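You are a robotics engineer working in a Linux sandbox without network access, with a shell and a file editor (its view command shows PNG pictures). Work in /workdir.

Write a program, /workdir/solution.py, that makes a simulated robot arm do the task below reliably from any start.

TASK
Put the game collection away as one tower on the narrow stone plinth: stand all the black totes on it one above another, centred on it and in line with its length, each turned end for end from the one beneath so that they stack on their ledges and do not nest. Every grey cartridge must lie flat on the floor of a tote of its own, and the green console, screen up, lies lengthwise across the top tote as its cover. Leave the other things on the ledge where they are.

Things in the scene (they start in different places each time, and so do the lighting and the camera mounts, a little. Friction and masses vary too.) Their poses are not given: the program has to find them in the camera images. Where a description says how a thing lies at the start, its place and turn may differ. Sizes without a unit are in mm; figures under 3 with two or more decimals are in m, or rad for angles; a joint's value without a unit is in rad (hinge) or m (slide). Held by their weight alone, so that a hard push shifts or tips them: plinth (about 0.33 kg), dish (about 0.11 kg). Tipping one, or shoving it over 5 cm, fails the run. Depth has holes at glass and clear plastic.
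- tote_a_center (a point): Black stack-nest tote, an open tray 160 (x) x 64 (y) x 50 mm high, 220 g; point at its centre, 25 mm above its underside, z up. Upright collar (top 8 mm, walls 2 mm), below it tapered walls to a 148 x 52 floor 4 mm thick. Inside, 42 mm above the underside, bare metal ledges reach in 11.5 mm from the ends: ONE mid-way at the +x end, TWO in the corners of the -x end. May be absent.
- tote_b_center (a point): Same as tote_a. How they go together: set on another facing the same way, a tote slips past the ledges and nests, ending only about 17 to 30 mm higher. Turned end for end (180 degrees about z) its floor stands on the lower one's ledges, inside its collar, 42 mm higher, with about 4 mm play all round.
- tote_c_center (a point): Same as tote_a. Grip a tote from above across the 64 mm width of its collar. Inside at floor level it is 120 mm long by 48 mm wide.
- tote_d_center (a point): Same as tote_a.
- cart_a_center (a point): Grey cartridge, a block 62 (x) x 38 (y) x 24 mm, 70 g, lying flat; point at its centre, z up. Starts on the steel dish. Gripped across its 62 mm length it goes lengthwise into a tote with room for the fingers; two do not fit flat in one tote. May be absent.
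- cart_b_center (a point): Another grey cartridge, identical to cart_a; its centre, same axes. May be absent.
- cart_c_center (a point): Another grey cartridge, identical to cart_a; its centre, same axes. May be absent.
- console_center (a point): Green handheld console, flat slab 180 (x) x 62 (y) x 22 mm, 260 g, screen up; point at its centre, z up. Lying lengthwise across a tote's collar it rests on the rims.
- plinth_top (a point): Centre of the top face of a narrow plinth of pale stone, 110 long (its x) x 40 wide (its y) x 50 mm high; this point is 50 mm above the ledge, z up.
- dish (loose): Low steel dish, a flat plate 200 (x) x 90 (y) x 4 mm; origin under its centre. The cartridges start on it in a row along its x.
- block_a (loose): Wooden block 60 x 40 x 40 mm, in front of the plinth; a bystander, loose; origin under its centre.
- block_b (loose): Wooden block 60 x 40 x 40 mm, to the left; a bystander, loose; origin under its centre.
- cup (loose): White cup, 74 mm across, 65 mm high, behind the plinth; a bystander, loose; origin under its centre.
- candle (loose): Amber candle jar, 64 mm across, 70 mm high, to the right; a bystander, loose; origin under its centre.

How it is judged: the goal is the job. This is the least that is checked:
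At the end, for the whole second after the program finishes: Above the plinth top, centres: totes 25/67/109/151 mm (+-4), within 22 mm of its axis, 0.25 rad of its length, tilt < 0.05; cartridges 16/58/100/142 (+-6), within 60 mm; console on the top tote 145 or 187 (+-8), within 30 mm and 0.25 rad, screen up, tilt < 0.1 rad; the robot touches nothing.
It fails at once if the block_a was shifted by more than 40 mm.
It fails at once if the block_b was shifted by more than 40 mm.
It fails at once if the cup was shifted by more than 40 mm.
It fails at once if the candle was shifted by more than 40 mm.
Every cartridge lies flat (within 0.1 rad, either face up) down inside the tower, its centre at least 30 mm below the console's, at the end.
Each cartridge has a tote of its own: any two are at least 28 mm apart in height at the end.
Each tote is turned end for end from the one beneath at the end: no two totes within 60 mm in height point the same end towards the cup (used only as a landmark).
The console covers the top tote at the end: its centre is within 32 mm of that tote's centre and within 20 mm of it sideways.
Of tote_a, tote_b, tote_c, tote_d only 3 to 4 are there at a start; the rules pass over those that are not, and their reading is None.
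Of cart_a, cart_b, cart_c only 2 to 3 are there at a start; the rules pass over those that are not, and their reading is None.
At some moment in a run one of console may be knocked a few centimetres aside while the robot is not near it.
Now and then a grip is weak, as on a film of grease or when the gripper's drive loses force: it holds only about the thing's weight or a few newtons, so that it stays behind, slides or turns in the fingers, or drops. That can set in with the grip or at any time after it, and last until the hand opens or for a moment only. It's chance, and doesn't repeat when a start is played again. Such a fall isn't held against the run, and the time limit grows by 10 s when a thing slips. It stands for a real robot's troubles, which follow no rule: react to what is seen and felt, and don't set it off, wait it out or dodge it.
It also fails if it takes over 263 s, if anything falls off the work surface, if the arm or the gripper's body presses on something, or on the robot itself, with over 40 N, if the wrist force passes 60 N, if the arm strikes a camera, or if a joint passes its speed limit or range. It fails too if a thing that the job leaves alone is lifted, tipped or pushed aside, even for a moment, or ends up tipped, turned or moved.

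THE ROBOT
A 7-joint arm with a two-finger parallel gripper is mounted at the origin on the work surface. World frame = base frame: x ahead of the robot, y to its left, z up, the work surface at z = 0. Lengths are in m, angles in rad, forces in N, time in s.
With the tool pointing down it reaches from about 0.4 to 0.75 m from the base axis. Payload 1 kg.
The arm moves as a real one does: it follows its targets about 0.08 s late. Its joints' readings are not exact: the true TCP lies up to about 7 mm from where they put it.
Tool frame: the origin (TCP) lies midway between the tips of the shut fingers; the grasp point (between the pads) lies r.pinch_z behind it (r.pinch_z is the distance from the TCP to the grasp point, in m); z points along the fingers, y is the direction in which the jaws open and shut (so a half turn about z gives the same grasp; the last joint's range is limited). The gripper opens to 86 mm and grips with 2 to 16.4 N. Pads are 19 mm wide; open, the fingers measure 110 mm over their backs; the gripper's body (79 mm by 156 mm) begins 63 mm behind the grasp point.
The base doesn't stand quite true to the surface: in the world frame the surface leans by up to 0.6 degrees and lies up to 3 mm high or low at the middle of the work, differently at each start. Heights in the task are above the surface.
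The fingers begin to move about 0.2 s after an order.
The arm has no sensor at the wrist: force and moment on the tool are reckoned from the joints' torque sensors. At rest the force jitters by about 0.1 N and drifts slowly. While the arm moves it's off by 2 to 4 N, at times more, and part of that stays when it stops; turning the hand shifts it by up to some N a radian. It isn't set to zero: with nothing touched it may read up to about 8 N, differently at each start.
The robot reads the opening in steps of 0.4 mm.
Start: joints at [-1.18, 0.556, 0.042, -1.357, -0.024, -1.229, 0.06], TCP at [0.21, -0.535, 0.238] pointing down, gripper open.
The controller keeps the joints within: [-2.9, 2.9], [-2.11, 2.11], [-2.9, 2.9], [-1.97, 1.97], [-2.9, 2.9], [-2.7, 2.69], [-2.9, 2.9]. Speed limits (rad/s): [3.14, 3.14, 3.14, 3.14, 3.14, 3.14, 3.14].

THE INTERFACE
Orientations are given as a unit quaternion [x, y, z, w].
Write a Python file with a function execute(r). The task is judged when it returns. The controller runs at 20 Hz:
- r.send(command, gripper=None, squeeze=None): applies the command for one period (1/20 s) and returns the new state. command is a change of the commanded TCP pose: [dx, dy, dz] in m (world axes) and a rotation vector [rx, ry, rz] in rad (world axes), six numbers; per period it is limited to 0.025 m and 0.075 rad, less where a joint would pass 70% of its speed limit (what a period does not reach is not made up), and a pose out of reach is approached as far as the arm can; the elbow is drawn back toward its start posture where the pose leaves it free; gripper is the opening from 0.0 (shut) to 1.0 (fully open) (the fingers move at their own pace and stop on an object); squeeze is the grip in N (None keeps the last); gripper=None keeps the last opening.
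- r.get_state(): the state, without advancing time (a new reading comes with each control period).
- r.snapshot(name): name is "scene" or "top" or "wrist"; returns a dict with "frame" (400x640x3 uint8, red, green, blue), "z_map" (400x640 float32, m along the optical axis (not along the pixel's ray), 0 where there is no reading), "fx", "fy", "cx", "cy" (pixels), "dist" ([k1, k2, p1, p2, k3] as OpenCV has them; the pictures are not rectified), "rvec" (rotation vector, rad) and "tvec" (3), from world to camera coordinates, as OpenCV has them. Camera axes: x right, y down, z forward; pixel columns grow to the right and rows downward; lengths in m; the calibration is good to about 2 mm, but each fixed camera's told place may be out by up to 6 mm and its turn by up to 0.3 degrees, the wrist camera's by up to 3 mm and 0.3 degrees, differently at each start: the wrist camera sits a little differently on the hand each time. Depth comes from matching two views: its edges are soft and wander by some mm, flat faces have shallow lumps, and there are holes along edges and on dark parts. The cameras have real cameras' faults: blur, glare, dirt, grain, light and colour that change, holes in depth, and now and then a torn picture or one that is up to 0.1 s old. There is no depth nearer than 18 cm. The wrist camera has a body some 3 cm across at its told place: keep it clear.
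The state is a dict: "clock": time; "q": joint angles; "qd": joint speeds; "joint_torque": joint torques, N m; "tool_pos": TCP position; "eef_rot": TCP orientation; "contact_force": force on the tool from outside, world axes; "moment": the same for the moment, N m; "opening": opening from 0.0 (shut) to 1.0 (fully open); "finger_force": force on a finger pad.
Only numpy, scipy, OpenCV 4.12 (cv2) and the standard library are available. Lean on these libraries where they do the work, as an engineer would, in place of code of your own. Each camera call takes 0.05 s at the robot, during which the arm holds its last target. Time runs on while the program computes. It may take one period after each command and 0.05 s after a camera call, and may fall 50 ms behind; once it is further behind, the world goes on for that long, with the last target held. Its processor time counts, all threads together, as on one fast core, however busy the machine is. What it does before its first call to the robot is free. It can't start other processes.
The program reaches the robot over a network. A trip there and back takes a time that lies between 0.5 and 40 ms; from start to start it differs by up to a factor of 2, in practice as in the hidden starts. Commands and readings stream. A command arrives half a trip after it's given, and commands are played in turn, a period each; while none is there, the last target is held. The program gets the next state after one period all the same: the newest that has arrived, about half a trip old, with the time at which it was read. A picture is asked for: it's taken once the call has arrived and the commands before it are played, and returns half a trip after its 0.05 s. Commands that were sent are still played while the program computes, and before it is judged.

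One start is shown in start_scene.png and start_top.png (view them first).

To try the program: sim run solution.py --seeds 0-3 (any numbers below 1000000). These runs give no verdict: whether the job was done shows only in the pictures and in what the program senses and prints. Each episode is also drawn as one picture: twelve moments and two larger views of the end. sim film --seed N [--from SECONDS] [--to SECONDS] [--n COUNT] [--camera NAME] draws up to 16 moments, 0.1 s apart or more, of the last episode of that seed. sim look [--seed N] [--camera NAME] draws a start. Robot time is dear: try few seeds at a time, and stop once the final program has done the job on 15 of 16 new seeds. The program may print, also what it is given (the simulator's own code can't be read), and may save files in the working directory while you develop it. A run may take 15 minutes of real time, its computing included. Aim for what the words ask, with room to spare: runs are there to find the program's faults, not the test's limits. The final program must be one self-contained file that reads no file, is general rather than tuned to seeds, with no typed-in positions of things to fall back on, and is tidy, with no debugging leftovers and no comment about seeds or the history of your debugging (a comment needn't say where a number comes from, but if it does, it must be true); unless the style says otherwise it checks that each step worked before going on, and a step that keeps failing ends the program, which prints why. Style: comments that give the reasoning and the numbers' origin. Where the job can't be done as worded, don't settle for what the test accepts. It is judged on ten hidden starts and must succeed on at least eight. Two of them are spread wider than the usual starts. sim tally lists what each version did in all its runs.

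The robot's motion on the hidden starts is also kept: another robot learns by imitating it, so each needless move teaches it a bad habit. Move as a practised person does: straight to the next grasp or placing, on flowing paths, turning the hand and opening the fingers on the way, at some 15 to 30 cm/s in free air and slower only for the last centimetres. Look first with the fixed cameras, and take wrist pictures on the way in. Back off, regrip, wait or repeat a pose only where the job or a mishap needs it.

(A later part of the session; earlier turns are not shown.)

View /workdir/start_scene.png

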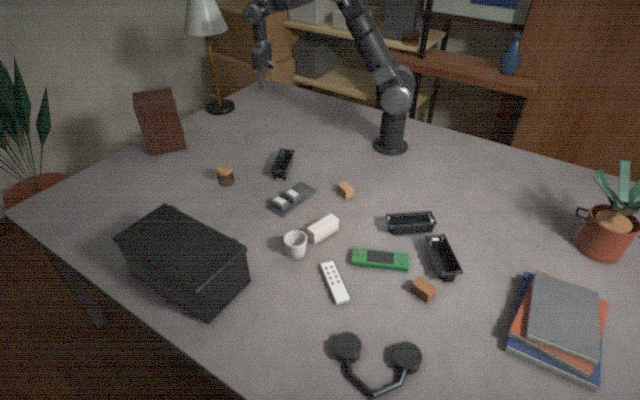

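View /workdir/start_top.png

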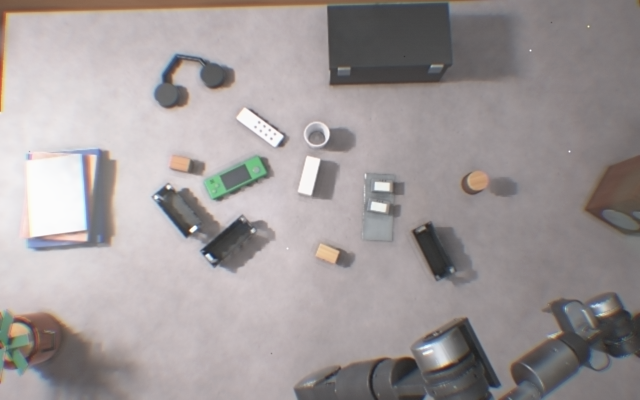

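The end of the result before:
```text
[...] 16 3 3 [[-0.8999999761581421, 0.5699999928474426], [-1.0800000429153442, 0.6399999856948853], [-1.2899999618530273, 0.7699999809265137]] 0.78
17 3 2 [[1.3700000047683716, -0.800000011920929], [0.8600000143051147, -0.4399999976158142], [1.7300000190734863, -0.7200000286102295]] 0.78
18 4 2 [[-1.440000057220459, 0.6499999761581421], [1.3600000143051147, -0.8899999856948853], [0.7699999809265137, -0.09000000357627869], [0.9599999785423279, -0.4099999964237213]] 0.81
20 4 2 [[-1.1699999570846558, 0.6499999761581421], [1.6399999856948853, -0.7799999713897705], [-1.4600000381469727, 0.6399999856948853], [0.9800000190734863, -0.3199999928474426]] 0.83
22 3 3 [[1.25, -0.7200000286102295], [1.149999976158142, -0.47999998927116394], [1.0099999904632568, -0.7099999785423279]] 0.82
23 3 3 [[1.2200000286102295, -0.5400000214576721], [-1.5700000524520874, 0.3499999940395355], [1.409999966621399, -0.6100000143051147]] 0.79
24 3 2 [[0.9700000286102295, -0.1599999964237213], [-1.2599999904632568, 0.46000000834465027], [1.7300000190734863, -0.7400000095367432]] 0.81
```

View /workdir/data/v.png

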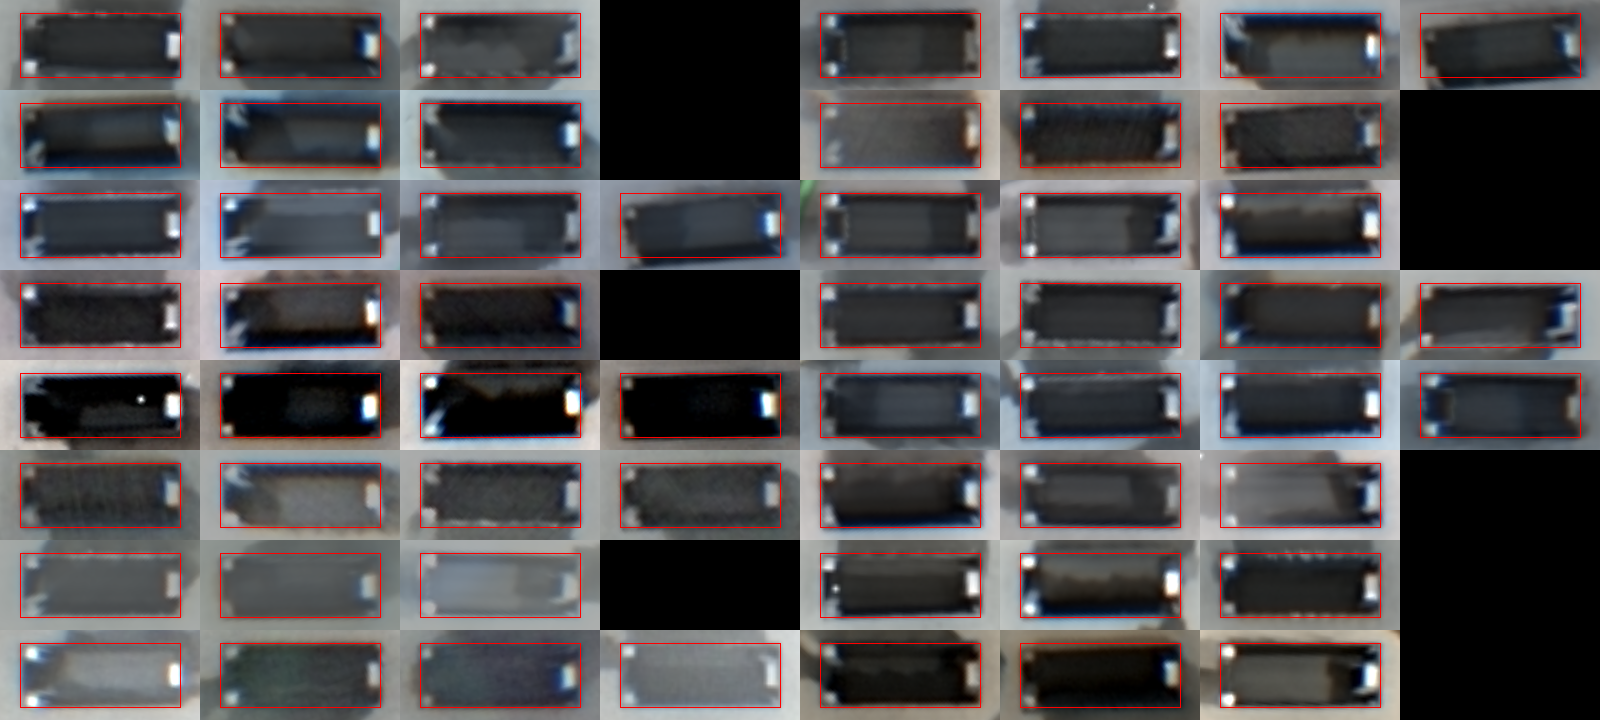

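```bash
cd /workdir; python3 - <<'E'
s=open('src/c_survey.py').read()
s=s.replace("inner = patch(-0.065, 0.065, -0.018, 0.018)\n        for p, _ in","inner = patch(-0.068, 0.068, -0.024, 0.024)\n        for p, misfit in")
s=s.replace("            totes.append(max(ways, key=lambda way: way[0])[1])\n","""            rating, aligned = max(ways, key=lambda way: way[0])
            if misfit < 0.38 or rating > 0.7:   # a poor shape must be backed by clear ledges
                totes.append(aligned)
""")
open('src/c_survey.py','w').write(s)
E
cat > src/e_job.py <<'E'
# ---------------------------------------------------------------- the hand's shape and grips

def fingers(opening):
    """Underside of the fingers; each is 12 mm thick (110 mm over the backs at 86 open)."""
    return patch(-0.011, 0.011, -opening / 2 - 0.012, opening / 2 + 0.012)


# Underside of the gripper's body, and of the wrist camera 72 mm ahead and 146 mm up.
HAND = np.vstack([patch(-0.04, 0.04, -0.078, 0.078, BODY_ABOVE_TCP),
                  patch(0.04, 0.095, -0.025, 0.035, 0.12)])

# Width between the pads, turn of the hand against the thing, and how far below its top
# the fingertips go: on a tote the collar then lies high on the 23 mm pads, which leaves
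# room to slide; on the flat things the tips stay 6 to 7 mm off the ground.
Grip = namedtuple("Grip", "width turn depth")
GRIP = {"tote": Grip(0.064, 0.0, 0.018), "console": Grip(0.062, 0.0, 0.016),
        "cartridge": Grip(0.062, np.pi / 2, 0.017)}
FINGER_ROOM = 0.008     # between each pad and the thing on the way down
LOOK_HEIGHT = 0.075     # TCP above a thing's top for a picture: depth needs 18 cm from the camera
LOOK_SPEED = 0.07       # slow enough for a sharp picture
TOWER_ROOM = 0.012      # least gap between the hand and the tower


@dataclass(eq=False)
class Thing:
    kind: str
    pose: np.ndarray
    loaded: bool = False        # a tote with a cartridge in it


def facing(xy, yaw):
    """The yaw equal to `yaw` that the wrist can take: within half a turn of outward."""
    outward = np.arctan2(xy[1], xy[0])
    return outward + wrap(yaw - outward)


def hand_over(p, yaw, dz=0.0):
    return pose(p[0], p[1], p[2] + dz, facing(p, yaw))


def grasps(thing):
    """The two hand poses that grip a thing; in the first the hand's x is along the tote's."""
    grip = GRIP[thing.kind]
    return [hand_over(thing.pose, thing.pose[3] + grip.turn + flip, -grip.depth)
            for flip in (0, np.pi)]


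def effort(a, b):
    """Seconds from one hand pose to another, plus a penalty near the wrist's end stop."""
    twist = abs(b[3] - np.arctan2(b[1], b[0]))
    turn = abs(b[3] - a[3]) / TURN_SPEED
    return max(apart(a, b) / TRAVEL_SPEED, turn) + 0.2 * turn + 12 * max(0.0, twist - 2.5)


def underside(kind, held):
    """Points under a held thing, in the hand's frame."""
    length, width, height = SIZE[kind]
    return apply(matrix(held), patch(-length / 2, length / 2, -width / 2, width / 2, -height))


def upper_hull(z):
    """The shortest line that stays above all the values."""
    z, i = z.copy(), 0
    while i < len(z) - 1:
        j = i + 1 + np.argmax((z[i + 1:] - z[i]) / np.arange(1, len(z) - i))
        z[i:j + 1] = np.linspace(z[i], z[j], j - i + 1)
        i = j
    return z


# ---------------------------------------------------------------- the job

class Job:
    def __init__(self, r):
        self.r, self.arm = r, Arm(r)
        self.thing = self.held = None   # what is in the hand, and its pose in the hand's frame
        self.tower = []                 # pose of each stacked tote, taken along the hand's x
        self.next_way = None            # which of grasps() the next tote needs
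        self.covered = False
        self.first_survey()
        # By now the arm is at rest, so its reading and the picture belong together.
        camera = View([r.snapshot("wrist")]).camera
        self.arm.state = r.get_state()
        self.mount = np.linalg.solve(matrix(self.arm.measured()), camera)

    # ------------------------------------------------------------ knowing the table

    def survey(self):
        # The noise and the holes in depth differ from shot to shot; four average well.
        return Survey(View([self.r.snapshot("top") for _ in range(4)]))

    def first_survey(self):
        for _ in range(3):
            survey, scene = self.survey(), View([self.r.snapshot("scene")])
            console, plinths = survey.console(), survey.find("plinth", 0.2)
            if console is None or not plinths:
                continue
            plinth = plinths[0][0]
            free = np.minimum(outside_by(console, "console", GRID),
                              outside_by(plinth, "plinth", GRID)) > 0.01
            totes = survey.totes(free)
            for p in totes:
                free &= outside_by(p, "tote", GRID) > 0.01
            cartridges = survey.cartridges(free, scene)
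            if len(totes) >= 3 and len(cartridges) >= 2:
                break
        else:
            raise GiveUp("the fixed cameras do not show all the things")
        plinth[3] = wrap(plinth[3] - np.arctan2(plinth[1], plinth[0]), np.pi) + np.arctan2(
            plinth[1], plinth[0])       # outward, where the wrist is in the middle of its range
        self.plinth, self.console = plinth, Thing("console", console)
        self.totes = [Thing("tote", p) for p in totes]
        self.cartridges = [Thing("cartridge", p) for p in cartridges]
        self.tote_count, self.cartridge_count = len(totes), len(cartridges)
        self.ground, self.shift = survey.plane.copy(), np.zeros(2)
        print(f"found {len(totes)} totes and {len(cartridges)} cartridges")

        # All else that stands on the table. Thin rims read low, hence the 25 % more.
        self.clutter = cv2.medianBlur(survey.heights, 3) * 1.25
        self.clutter[self.clutter < 0.014] = 0
        for thing in self.loose():
            self.clutter[outside_by(thing.pose, thing.kind, GRID) < 0.012] = 0
        # The dish is too thin to show; it is 200 x 90 and lies under the row of cartridges.
        for p in cartridges:
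            self.clutter[(np.linalg.norm(GRID - p[:2], axis=2) < 0.12) & (self.clutter == 0)] = 0.004

    def loose(self):
        """The things still to be put away, but for the one in the hand."""
        things = self.totes + self.cartridges + [self.console] * (not self.covered)
        return [thing for thing in things if thing is not self.thing]

    def tower_top(self):
        return self.tower[-1] if self.tower else self.plinth

    def skyline(self):
        """Map of the height of whatever stands on the table."""
        ground = level(self.ground, GRID)
        tops = (ground + self.clutter).astype(np.float32)
        boxes = [(t.kind, t.pose) for t in self.loose()] + [("plinth", self.plinth)]
        for kind, p in boxes + [("tote", p) for p in self.tower[-1:]]:
            i, j = cells(p)
            near = np.s_[max(i - 28, 0):i + 28, max(j - 28, 0):j + 28]
            inside = outside_by(p, kind, GRID[near]) < CELL / 2
            tops[near][inside] = np.maximum(tops[near][inside], p[2])
        return tops

    def tower_gap(self, thing, hand, totes):
        """Least gap to a tower of that many totes, when gripping a thing and lifting it."""
        if totes == 0:
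            return np.inf
        load = underside(thing.kind, compose(inverse(hand), thing.pose))
        points = apply(matrix(hand), np.vstack([HAND, fingers(MAX_OPENING)]))
        points = points[points[:, 2] < self.plinth[2] + totes * TOTE_STEP + COLLAR + 0.006]
        gaps = outside_by(self.plinth, "tote", apply(matrix(hand), load)) + TOWER_ROOM / 2
        return np.r_[gaps, outside_by(self.plinth, "tote", points)].min()

    # ------------------------------------------------------------ travelling

    def travel(self, goal):
        """Extend the path to goal by the lowest arc that clears everything."""
        arm, start = self.arm, self.arm.goal
        distance = np.linalg.norm((goal - start)[:3])
        if apart(start, goal) < 0.008 and abs(goal[3] - start[3]) < 0.1:
            return arm.line(goal, CLIMB_SPEED)
        steps = int(np.ceil(max(distance / TRAVEL_SPEED, abs(goal[3] - start[3]) / TURN_SPEED) / DT))
        path = np.linspace(start, goal, steps + 1)
        # Bow out where the straight line would come nearer the base than the arm can fold.
        radius = np.linalg.norm(path[:, :2], axis=1)
        bow = max(0.0, min(0.42, radius[0], radius[-1]) - radius.min())
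        path[:, :2] *= (1 + bow * np.sin(np.linspace(0, np.pi, steps + 1)) / radius)[:, None]

        parts = [HAND + (0, 0, 0.005), fingers(MAX_OPENING)]
        if self.thing:
            parts.append(underside(self.thing.kind, self.held) - (0, 0, 0.005))
        points = apply(matrix(path), np.vstack(parts))
        # 16 mm to the sides and 20 mm below cover the errors of the map and of the arm.
        tops = cv2.dilate(self.skyline(), cv2.getStructuringElement(cv2.MORPH_ELLIPSE, (9, 9)))
        needed = path[:, 2] + (tops[cells(points)] + 0.02 - points[..., 2]).max(1)
        # The filter cuts corners, so each height is needed a little earlier and later too.
        needed = cv2.dilate(needed[None], np.ones((1, 5)))[0]
        # What cannot be climbed on the way is climbed straight up first; likewise coming down.
        climbed = np.arange(steps + 1) * CLIMB_SPEED * DT
        needed[0] = max(start[2], (needed - climbed).max())
        needed[-1] = max(goal[2], (needed - climbed[::-1]).max())
        path[:, 2] = upper_hull(needed)
        arm.line(path[0], 1.3 * CLIMB_SPEED)
        arm.path.extend(path[1:])
        arm.line(goal, CLIMB_SPEED)

    def come_in(self, hand, sink, speed=LOOK_SPEED):
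        """Travel to `sink` above a hand pose and return while still sinking towards it.

        A picture may be 0.1 s old, so it is only good once the sideways motion is over.
        """
        arm = self.arm
        self.travel(hand + pose(z=sink))
        arm.run()
        arm.line(hand, speed)
        arm.run(lambda: apart(arm.targets[0], hand) < 0.0015 and arm.sideways_speed() < 0.025
                and abs(arm.targets[0][3] - hand[3]) < 0.01, settle=12)

    def look(self, in_hand_frame=False):
        """A wrist picture, with the fingers and the gripper's body masked out."""
        view = View([self.r.snapshot("wrist")])
        if in_hand_frame:
            view.camera = self.mount
        hand = view.camera @ np.linalg.inv(self.mount)
        inner = self.arm.opening / 2 - 0.003
        for side in (1, -1):
            corners = itertools.product((-0.014, 0.014), (side * inner, side * 0.06), (-0.002, 0.06))
            view.hide(apply(hand, np.array(list(corners))))
        view.hidden[370:] = 1
        return view

    def observe(self, what, reading, in_hand_frame=False):
        """Pictures until `reading` makes sense of one: some are torn or blurred."""
        for _ in range(3):
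            view = self.look(in_hand_frame)
            result = reading(view)
            if result is not None:
                return result, view
            self.arm.path.clear()
            self.arm.run(settle=3)
        raise Mishap(f"the wrist camera does not find {what}")

    # ------------------------------------------------------------ reading wrist pictures

    @staticmethod
    def lying_on(plane, p, height):
        """Pose p put level with the table as this picture shows it, `height` above it."""
        c, s = np.cos(p[3]), np.sin(p[3])
        return pose(p[0], p[1], level(plane, p) + height, p[3],
                    -(plane[0] * c + plane[1] * s), plane[1] * c - plane[0] * s)

    def read_tote(self, view, guess):
        """Pose of a tote on the table, with x towards its single ledge."""
        plane = view.table()
        if plane is None:
            return None
        outline, p = Outline(view, "tote"), self.lying_on(plane, guess, SIZE["tote"][2])
        p = outline.search(p, 3, pose_grid(x=span(0.021, 0.003), y=span(0.018, 0.003),
                                           yaw=span(0.2, 0.05)))
        p = outline.search(p, 1.2, pose_grid(x=span(0.003, 0.001), y=span(0.003, 0.001),
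                                             yaw=span(0.036, 0.012)))
        p, support = outline.refine(p, (0.005, 0.005, 0.0015, 0.05, 0.005, 0.002))
        ledges = ledge_pattern(view, view.shine(), p, pose()[None])[0]
        if support < 0.5 or abs(ledges) < 0.15:
            return None
        return p if ledges > 0 else end_for_end(p)

    @staticmethod
    def read_block(view, kind, guess, tolerance=0.015):
        """Pose of the flat top of a solid thing near `guess`, if it has the right size."""
        face = flat_face(view, guess, (guess[2] - tolerance, guess[2] + tolerance))
        # Rounded edges make a face read 1 to 5 mm small.
        if face is None or max(abs(face.length + 0.002 - SIZE[kind][0]),
                               abs(face.width + 0.002 - SIZE[kind][1])) > 0.006:
            return None
        if abs(wrap(face.pose[3] - guess[3])) > np.pi / 2:
            return end_for_end(face.pose)
        return face.pose

    def read_thing(self, view, thing):
        if thing.kind == "tote":
            return self.read_tote(view, thing.pose)
        return self.read_block(view, thing.kind, thing.pose)

    @staticmethod
    def read_held(view, kind, guess):
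        """Pose in the hand of a tote or the console, which may have slid or swung."""
        outline = Outline(view, kind)
        # The pads fix its yaw and roll; its y varies with the camera's mount alone.
        sigma = (0.004, 0.003, 0.003, 0.01, 0.03, 0.002)
        fit = outline.refine(outline.search(guess, 1.5, pose_grid(
            x=span(0.004, 0.001), y=span(0.005, 0.001), z=span(0.004, 0.002))), sigma)
        if fit.support < 0.7:
            swung = outline.search(fit.pose * (1, 1, 1, 0, 0, 0), 3, pose_grid(
                x=span(0.016, 0.002), z=span(0.014, 0.0035) - 0.007, pitch=span(0.5, 0.05)))
            swung = outline.search(swung, 1.5, pose_grid(
                x=span(0.003, 0.001), y=span(0.003, 0.001), z=span(0.003, 0.0015), pitch=span(0.04, 0.02)))
            fit = max(fit, outline.refine(swung, sigma), key=lambda f: f.support)
        return fit.pose if fit.support >= 0.5 else None

    # ------------------------------------------------------------ picking and placing

    def look_pose(self, thing, hand):
        """Above a grasp and a little back from it, so that the fingers hide less."""
        look = hand_over(thing.pose, hand[3], LOOK_HEIGHT)
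        look[3] = hand[3]
        back = compose(look, pose(x=-0.018))
        return back if self.tower_gap(thing, back, len(self.tower)) > TOWER_ROOM else look

    def measure_plinth(self, heading_for):
        """Look at the plinth in passing; later the tote in the hand hides it."""
        arm, plinth = self.arm, self.plinth
        over = hand_over(plinth, plinth[3], 0.13)
        side = np.clip(compose(inverse(over), heading_for)[1], -0.10, 0.10)
        self.come_in(compose(over, pose(-0.03, side)), 0.02, 0.05)
        seen, _ = self.observe("the plinth", lambda v: self.read_block(v, "plinth", plinth, 0.02))
        arm.path.clear()
        seen[3] = facing(seen, seen[3])
        # What the top camera was off by here, it is off by nearly everywhere.
        error = (seen - plinth) * (1, 1, 1, 0, 0, 0)
        self.shift, self.plinth = error[:2], seen
        self.ground[2] += error[2]
        self.clutter = np.roll(self.clutter, np.rint(error[:2] / CELL).astype(int), (0, 1))
        self.clutter[outside_by(seen, "plinth", GRID) < 0.012] = 0
        for thing in self.loose():
            thing.pose += error

    def fit_fingers(self, view, thing, hand):
        """Grasp and opening that keep the fingers off the neighbours and the hand off the tower."""
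        grip = GRIP[thing.kind]
        points, ok = view.cloud(3)
        points = points[ok & (points[..., 2] > hand[2] - 0.002)]
        points = points[outside_by(thing.pose, thing.kind, points) > 0.006]
        local = apply(np.linalg.inv(matrix(hand)), points)

        def rate(shift):
            beside = np.sort(np.abs(local[np.abs(local[:, 0] - shift) < 0.014, 1]))
            # The fifth nearest point, as single readings stray.
            gap = beside[4] - grip.width / 2 if len(beside) > 4 else np.inf
            room = min(gap - 0.013, FINGER_ROOM)
            moved = compose(hand, pose(x=shift))
            tower = min(self.tower_gap(thing, moved, len(self.tower)), TOWER_ROOM)
            return room + 2 * tower - 0.15 * abs(shift), room, tower, moved

        # Off the middle, a thing's weight twists it in the fingers; so only if need be.
        best = rate(0.0)
        if thing.kind != "cartridge" and best[0] < FINGER_ROOM + 2 * TOWER_ROOM - 0.002:
            best = max(map(rate, span(0.024, 0.006)), key=lambda option: option[0])
        _, room, tower, hand = best
        if tower < 0.005:
            raise Mishap(f"the {thing.kind} is too close to the tower")
        return hand, grip.width + 2 * max(room, 0.004)

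    def pick(self, thing, way):
        """Look at a thing on the way in, then grip it with grasps(thing)[way]."""
        arm, grip = self.arm, GRIP[thing.kind]
        hand = grasps(thing)[way]
        arm.open_to(grip.width + 2 * FINGER_ROOM)
        self.come_in(self.look_pose(thing, hand) - pose(z=0.012), 0.027)
        thing.pose, view = self.observe(f"the {thing.kind}", lambda v: self.read_thing(v, thing))
        seen = grasps(thing)[way]
        if abs(wrap(seen[3] - hand[3])) > np.pi / 2:
            raise Mishap("the tote lies the other way round")
        seen[3] = hand[3] + wrap(seen[3] - hand[3])
        hand, opening = self.fit_fingers(view, thing, seen)

        arm.path.clear()
        arm.open_to(opening)
        # Be in line 2 cm before the fingertips reach the thing's top.
        arm.line(hand + pose(z=grip.depth + 0.03), 0.13)
        arm.line(hand + pose(z=grip.depth), 0.13)
        arm.line(hand, 0.08)
        # The fingers take 0.2 s to start, so they are ordered while the arm still settles.
        if arm.run(lambda: arm.push()[2] > 6, settle=5):
            arm.halt()
            raise Mishap(f"a finger met something beside the {thing.kind}")
        if not arm.close_on(grip.width):
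            raise Mishap(f"the fingers missed the {thing.kind}")
        self.thing = thing
        # The pads have centred and squared it.
        self.held = compose(inverse(arm.measured()), thing.pose) * (1, 0, 1, 0, 1, 0)
        self.held[3] = np.round(wrap(thing.pose[3] - hand[3]) / (np.pi / 2)) * np.pi / 2
        if thing.kind != "cartridge" and abs(self.held[3]) > 1:
            self.held[3:5] = 0, -self.held[4]   # from here on its x is the hand's
        elif thing.kind == "cartridge":
            self.held[4] = 0
        arm.rise_to(hand[2] + 0.012, 0.1)

    def hand_for(self, target):
        """Hand pose that puts the held thing at target."""
        hand = compose(target, inverse(self.held))
        hand[3], hand[5] = facing(hand, hand[3]), 0
        return hand

    def set_down(self, hand, entry, early=0.0045):
        """Lower the load until it bears; `entry` is how far above its seat it must be in line."""
        arm = self.arm
        arm.path.clear()
        above = max(entry + 0.004, min(entry + 0.012, arm.goal[2] - hand[2] - 0.006))
        arm.line(hand + pose(z=above), 0.09)
        arm.line(hand + pose(z=entry + 0.003), 0.05)
        arm.run(lambda: arm.push()[2] > 6)
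        arm.run(lambda: apart(arm.measured(), hand) < 0.0015 + apart(arm.targets[0], hand) and
                apart(arm.targets[0], hand) < 0.002, settle=12)
        arm.line(hand + pose(z=0.004), 0.04 if entry < 0.02 else 0.10)
        arm.line(hand - pose(z=0.006), 0.016)
        # The force reading is good to about 1 N at a steady speed.
        felt = arm.run(lambda: arm.push()[2] > 3 and arm.measured()[2] < hand[2] + entry + 0.004,
                       settle=6)
        arm.halt()
        arm.touching = True
        short = arm.measured()[2] - hand[2]
        print(f"   t={arm.state['clock']:.1f} down felt={felt} short={short*1e3:.1f} err={((arm.measured()-hand)[:2]*1e3).round(1)}")  #DBG
        if felt and short > early:
            arm.touching = False
            raise Mishap(f"the {self.thing.kind} caught {short * 1000:.0f} mm above its seat")

    def release(self, room):
        """Open the fingers by `room` each; returns where the thing was left."""
        left_at = compose(self.arm.measured(), self.held)
        self.arm.let_go(GRIP[self.thing.kind].width + 2 * room)
        self.thing = None
        return left_at

    # ------------------------------------------------------------ the steps

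    def choose_loading(self, start):
        """The cartridge, grasp, tote and hand yaw that are quickest from here."""
        options = []
        for cartridge, tote in itertools.product(self.cartridges, self.totes):
            if tote.loaded:
                continue
            for (way, grasp), turn in itertools.product(enumerate(grasps(cartridge)), (1, -1)):
                over = hand_over(tote.pose, tote.pose[3] + turn * np.pi / 2)
                # Unless this is the last cartridge, the hand has to come back to the dish.
                trips = 2 if len(self.cartridges) > 1 else 1
                cost = effort(start, grasp) + trips * effort(grasp, over)
                cost += 20 * (self.tower_gap(cartridge, grasp, len(self.tower)) < TOWER_ROOM)
                options.append((cost, cartridge, way, tote, over[3]))
        return min(options, key=lambda option: option[0])[1:]

    def load_tote(self):
        cartridge, way, tote, yaw = self.choose_loading(self.arm.goal)
        self.pick(cartridge, way)
        # Stay back far enough for the camera to see the whole rim past the cartridge.
        look = compose(pose(*tote.pose[:3], yaw), pose(x=-0.03, z=0.058))
        self.come_in(look, 0.025)
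        tote.pose, _ = self.observe("the tote", lambda v: self.read_tote(v, tote.pose))
        rim_to_top = SIZE["tote"][2] - TOTE_FLOOR - SIZE["cartridge"][2]
        target = pose(*tote.pose[:2], tote.pose[2] - rim_to_top, yaw + self.held[3])
        target[3] += wrap(tote.pose[3] - target[3], np.pi)
        hand = self.hand_for(target)
        hand[3] = yaw + wrap(hand[3] - yaw)
        self.set_down(hand, SIZE["tote"][2] - TOTE_FLOOR, early=0.007)
        self.release(0.006)
        self.cartridges.remove(cartridge)
        tote.loaded = True
        self.arm.rise_to(tote.pose[2], 0.15)

    def choose_tote(self):
        """Next tote and grasp of the best order, and a tote that no order can reach."""
        start, over = self.arm.goal, hand_over(self.plinth, self.plinth[3])
        stacked, count = len(self.tower), len(self.totes)
        cost, blocked = {}, {}
        for tote, way, k in itertools.product(self.totes, (0, 1), range(count)):
            grasp = grasps(tote)[way]
            blocked[tote, way, k] = self.tower_gap(tote, grasp, stacked + k) < TOWER_ROOM
            cost[tote, way, k] = (effort(over if k else start, grasp) + effort(grasp, over)
                                  + 30 * blocked[tote, way, k])
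        plans = [[(tote, (first + k) % 2, k) for k, tote in enumerate(order)]
                 for order in itertools.permutations(self.totes)
                 for first in ((0, 1) if self.next_way is None else (self.next_way,))]
        best = min(plans, key=lambda plan: sum(cost[key] for key in plan))
        return best[0][0], best[0][1], next((key[0] for key in best if blocked[key]), None)

    def put_on_tower(self, step, entry):
        """Carry the held thing over the tower, see how it sits in the hand, and lower it."""
        kind, target = self.thing.kind, self.tower_top().copy()
        target[2] += step
        self.come_in(self.hand_for(target) + pose(z=entry + 0.016), 0.014, 0.04)
        held, _ = self.observe(f"the {kind} in the hand",
                               lambda v: self.read_held(v, kind, self.held), in_hand_frame=True)
        print(f"   held {self.held.round(4)} -> {held.round(4)}")  #DBG
        self.held = held
        self.set_down(self.hand_for(target), entry)
        return self.release(0.011), target

    def stack_tote(self, tote, way):
        self.pick(tote, way)
        if self.tower:
            left_at, target = self.put_on_tower(TOTE_STEP, COLLAR)
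        else:
            left_at, target = self.put_on_tower(SIZE["tote"][2], 0.002)
        self.totes.remove(tote)
        self.next_way = 1 - way
        # Seen from just where it was seen in the hand, so that the errors are the same.
        seen, _ = self.observe("the tote on the tower", lambda v: self.read_held(v, "tote", self.held),
                               in_hand_frame=True)
        seen = compose(self.arm.measured(), seen)
        print(f"   tower off {(compose(inverse(target), seen)*1e3).round(1)} vs left {(compose(inverse(left_at), seen)*1e3).round(1)}")  #DBG
        seen[4:] = self.plinth[4:]
        self.tower.append(seen)

    def cover(self):
        console, start = self.console, self.arm.goal
        over = hand_over(self.plinth, self.plinth[3])
        costs = [effort(start, g) + effort(g, over)
                 + 30 * (self.tower_gap(console, g, len(self.tower)) < TOWER_ROOM)
                 for g in grasps(console)]
        self.pick(console, int(np.argmin(costs)))
        left_at, target = self.put_on_tower(SIZE["console"][2], 0.002)
        self.arm.rise_to(left_at[2] + LOOK_HEIGHT)
        self.arm.run(settle=8)
        seen, _ = self.observe("the console on the tower",
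                               lambda v: self.read_block(v, "console", target))
        print(f"   console off {(compose(inverse(target), seen)*1e3).round(1)}")  #DBG
        self.covered = True

    def run(self):
        self.measure_plinth(self.choose_loading(self.plinth)[0].pose)
        while not self.covered:
            if self.cartridges:
                self.load_tote()
            elif self.totes:
                tote, way, blocked = self.choose_tote()
                print("   blocked", blocked, [self.tower_gap(self.console, g, self.tote_count) for g in grasps(self.console)])  #DBG
                self.stack_tote(tote, way)
            else:
                self.cover()
        print("the tower is complete")


def execute(r):
    try:
        Job(r).run()
    except (GiveUp, Mishap) as reason:
        print("stopped:", reason)
E
cat > dev/wrap.py <<'E'

# ---- dev harness
import pickle as _pk, time as _tm, os as _os, traceback as _tb
_LOG=dict(steps=[],shots=[],fits=[])
class _R:
    def __init__(s,r): s.r=r; s.pinch_z=r.pinch_z; s.t=0; s.job=None
    def get_state(s): return s.r.get_state()
    def send(s,c,gripper=None,squeeze=None):
        if _INJECT: c,gripper,squeeze=_INJECT(s,c,gripper,squeeze)
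        st=s.r.send(c,gripper=gripper,squeeze=squeeze); s.t=st['clock']
        a=s.job.arm if s.job and hasattr(s.job,'arm') else None
        _LOG['steps'].append((st,a.targets[-1].copy() if a else None,a.trim.copy() if a else None,gripper)); return st
    def snapshot(s,n):
        d=s.r.snapshot(n); _LOG['shots'].append((n,s.t,d)); return d
_INJECT=globals().get('_INJECT')
_ref=Outline.refine
def _refine(self,p,sigma):
    f=_ref(self,p,sigma); _LOG['fits'].append((len(_LOG['shots'])-1,'o',self.view.camera.copy(),f.pose.copy(),self.half*2,f.support)); return f
Outline.refine=_refine
_ff=flat_face
def flat_face(view,*a,**k):
    f=_ff(view,*a,**k)
    if f is not None: _LOG['fits'].append((len(_LOG['shots'])-1,'f',view.camera.copy(),f.pose.copy(),(f.length,f.width),0))
    return f
_ji=Job.__init__
def _init(self,r): r.job=self; _ji(self,r)
Job.__init__=_init
_ex=execute; _pr=print
def execute(r):
    global print
    w=_R(r)
    print=lambda *a: _pr(f'[{w.t:5.1f}]',*a)
    np.set_printoptions(suppress=True,linewidth=170)
    try: _ex(w)
    except Exception: _pr(_tb.format_exc())
    for n in('top','scene'): _LOG['shots'].append((n,w.t,r.snapshot(n)))
    nm='%08x'%(hash(tuple(np.round(_LOG['shots'][0][2]['tvec'],6)))&0xffffffff)
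    _pr('LOG',nm); _pk.dump(_LOG,open(f'/workdir/data/L{nm}.pkl','wb'))
E
cat > dev/go.sh <<'E'
#!/bin/bash
# usage: go.sh seeds [inject.py]
cd /workdir; cat src/[a-z]_*.py > dev/full.py; grep -v '#DBG' dev/full.py > solution.py
cat dev/full.py $2 dev/wrap.py > dev/run.py
sim run dev/run.py --seeds $1 > data/out.txt 2>&1; grep -v '^    LOG' data/out.txt
awk '/^seed [0-9]+:/{s=$2; sub(":","",s)} /^    LOG/{system("mv data/L"$2".pkl data/r"s".pkl")}' data/out.txt
E
chmod +x dev/go.sh
cat > dev/show.py <<'E'
import sys,pickle; sys.path.insert(0,'dev'); from plot import *
exec(open('src/a_base.py').read()+open('src/b_view.py').read())
L=pickle.load(open(f'data/r{sys.argv[1]}.pkl','rb')); t0,t1=(float(sys.argv[2]),float(sys.argv[3])) if len(sys.argv)>2 else (0,999)
ims=[]
for i,(n,t,d) in enumerate(L['shots']):
    if (n!='wrist' and i<len(L['shots'])-2 and (t==0 or L['shots'][i-1][0]==n)) or not t0<=t<=t1 or t==0: continue
    v=View([d]); im=v.rgb[...,::-1].astype(np.uint8).copy(); txt=f'{i} {t:.1f}'
    for j,k,cam,p,(a,b),sup in L['fits']:
        if j==i:
            v.camera=cam; uv=v.project(apply(matrix(p),np.array([[1,1,0],[1,-1,0],[-1,-1,0],[-1,1,0]])*(a/2,b/2,0)))
            cv2.polylines(im,[(uv*16).astype(np.int32)],True,(0,0,255) if k=='o' else (255,0,0),1,cv2.LINE_AA,4); txt+=f' s{sup:.2f}' if k=='o' else f' {a*1e3:.0f}x{b*1e3:.0f}'
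    im=im[:,80:560] if n=='wrist' else cv2.resize(im[60:340,150:486],(480,400)); im=im.copy(); cv2.putText(im,txt,(5,18),0,.6,(0,255,255),2); ims.append(im)
while len(ims)%5: ims.append(ims[0]*0)
M=np.vstack([np.hstack(ims[i:i+5]) for i in range(0,len(ims),5)]); cv2.imwrite('data/v.png',cv2.resize(M,None,fx=.8,fy=.8,interpolation=cv2.INTER_AREA))
S=[s for s in L['steps'] if t0<=s[0]['clock']<=t1]; t=np.array([s[0]['clock'] for s in S]); P=np.array([s[0]['tool_pos'] for s in S]); T=np.array([s[1] for s in S])
E=P-(np.roll(T,1,0)+np.roll(T,2,0))[:,:3]/2; E[:2]=0
V=np.linalg.norm(np.gradient(P,t,axis=0),axis=1)
plot(t,[('z',P[:,2]),('v',V),('E',np.clip(E,-.008,.008)),('trim',[s[2][:3] for s in S]),('F',[s[0]['contact_force'] for s in S]),('op,ff',[(s[0]['opening'],s[0]['finger_force']/16) for s in S])],'data/v1.png',W=1900,h=190)
E
dev/go.sh 13; python3 dev/show.py 13
```

```text
seed 13: ran (38.18 s, 0.67 s of it while the program computed)
  peaks (forces smoothed over 0.04 s; joint_speed as a share of its limit): {'wrist_N': 8.71, 'joint_speed': 0.44}
  printed:
    [  0.0] found 4 totes and 2 cartridges
    [ 11.3]    t=11.3 down felt=True short=-0.4 err=[ 0.6 -0.9]
    [ 18.6]    t=18.6 down felt=True short=0.3 err=[-2.3 -1.2]
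    [ 18.9]    blocked None [np.float64(0.07812156350252399), np.float64(0.08158574588608992)]
    [ 25.0]    held [ 0.0004 -0.      0.0165  0.      0.011  -0.    ] -> [ 0.0008 -0.0013  0.0171  0.      0.0135  0.    ]
    [ 26.0]    t=26.0 down felt=True short=0.3 err=[ 0.2 -0.1]
    [ 26.4]    tower off [  0.8   0.   -0.9   2.4 -12.1  -1.5] vs left [ 0.7  0.1 -1.2  3.2 -9.4 -1.8]
    [ 26.4]    blocked None [np.float64(0.07812156350252399), np.float64(0.08158574588608992)]
    [ 31.4]    held [ 0.0005 -0.      0.0166  0.      0.0179 -0.    ] -> [ 0.0033 -0.0014  0.016   0.0001  0.0173  0.0001]
    [ 32.6]    t=32.6 down felt=True short=0.8 err=[ 0.3 -0.3]
    [ 32.9]    tower off [-0.1 -0.2  0.4 -2.4 -3.1 -0.1] vs left [-0.4  0.1 -0.4 -1.6  0.1 -0.6]
    [ 32.9]    blocked None [np.float64(0.07812156350252399), np.float64(0.08158574588608992)]
    [ 36.8] stopped: it slipped out of the fingers
seed 13 drawn, picture: /workdir/pics/film_18_13.png
1 run
```

View /workdir/data/v.png

View /workdir/data/v1.png

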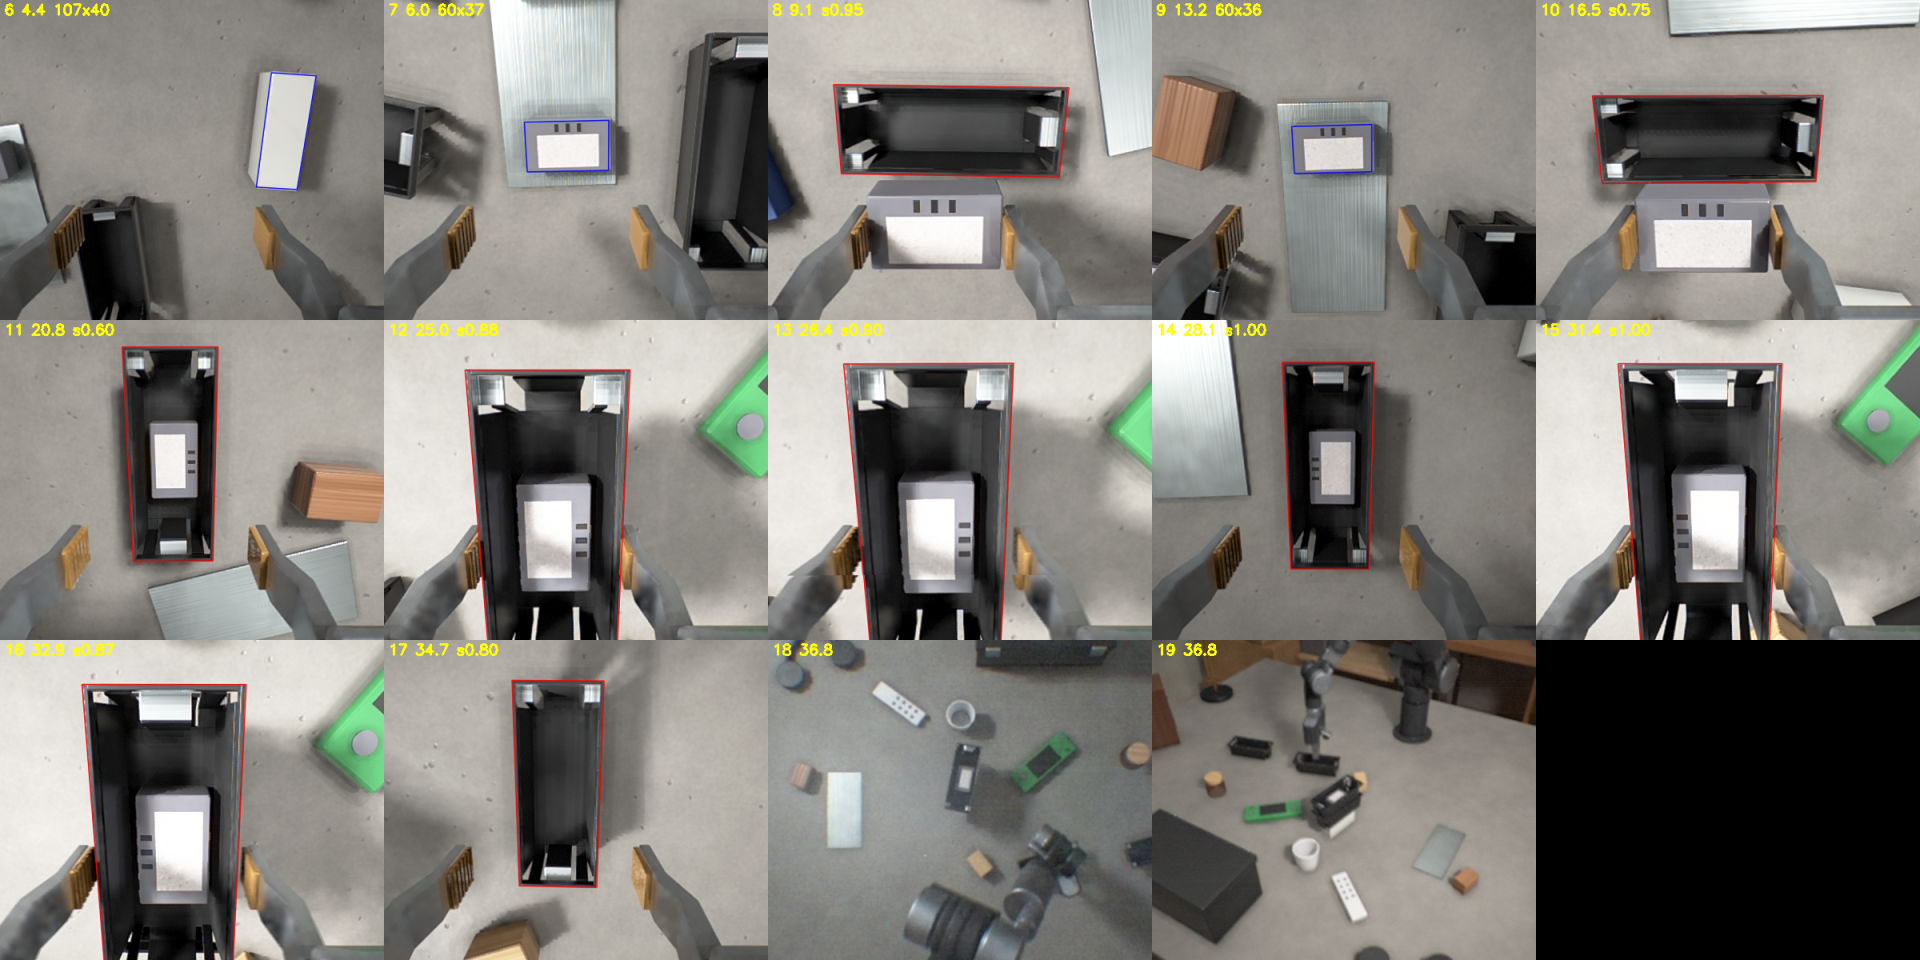

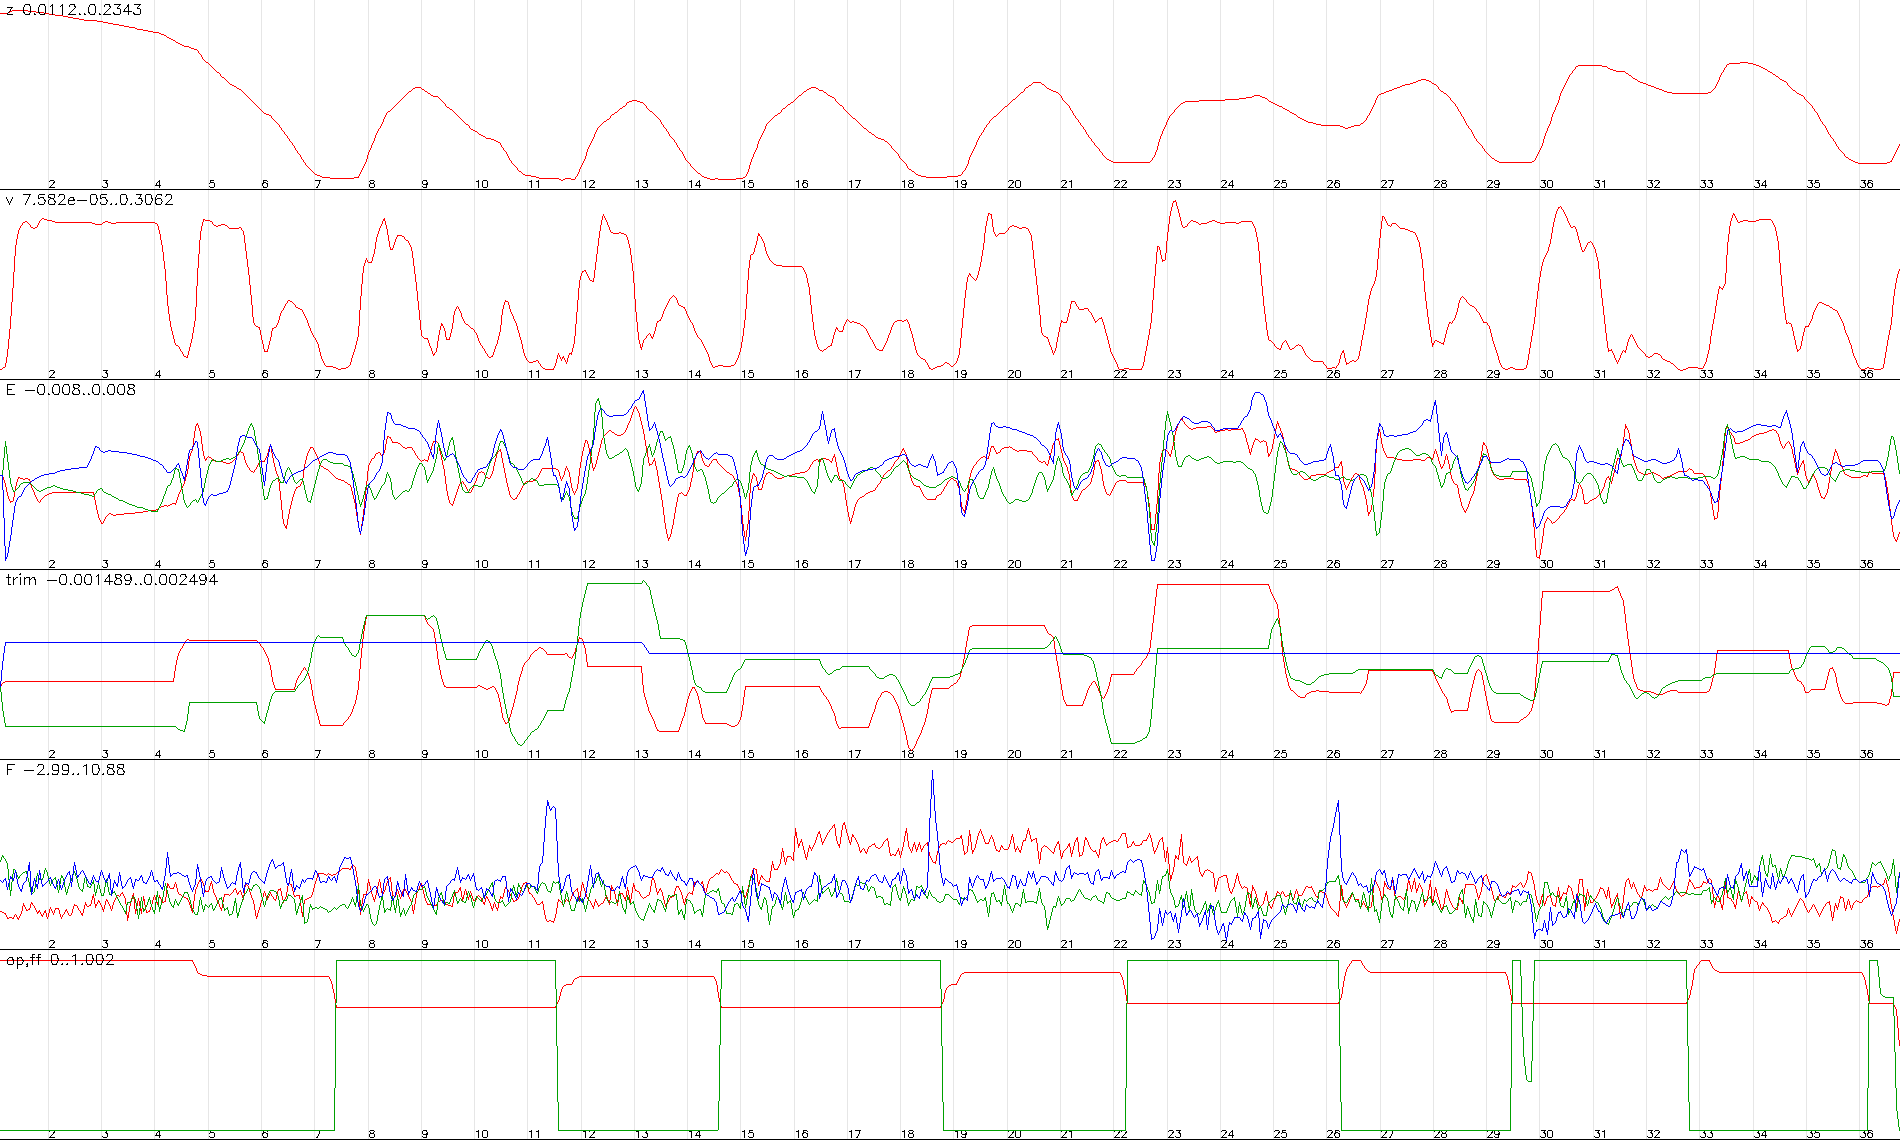

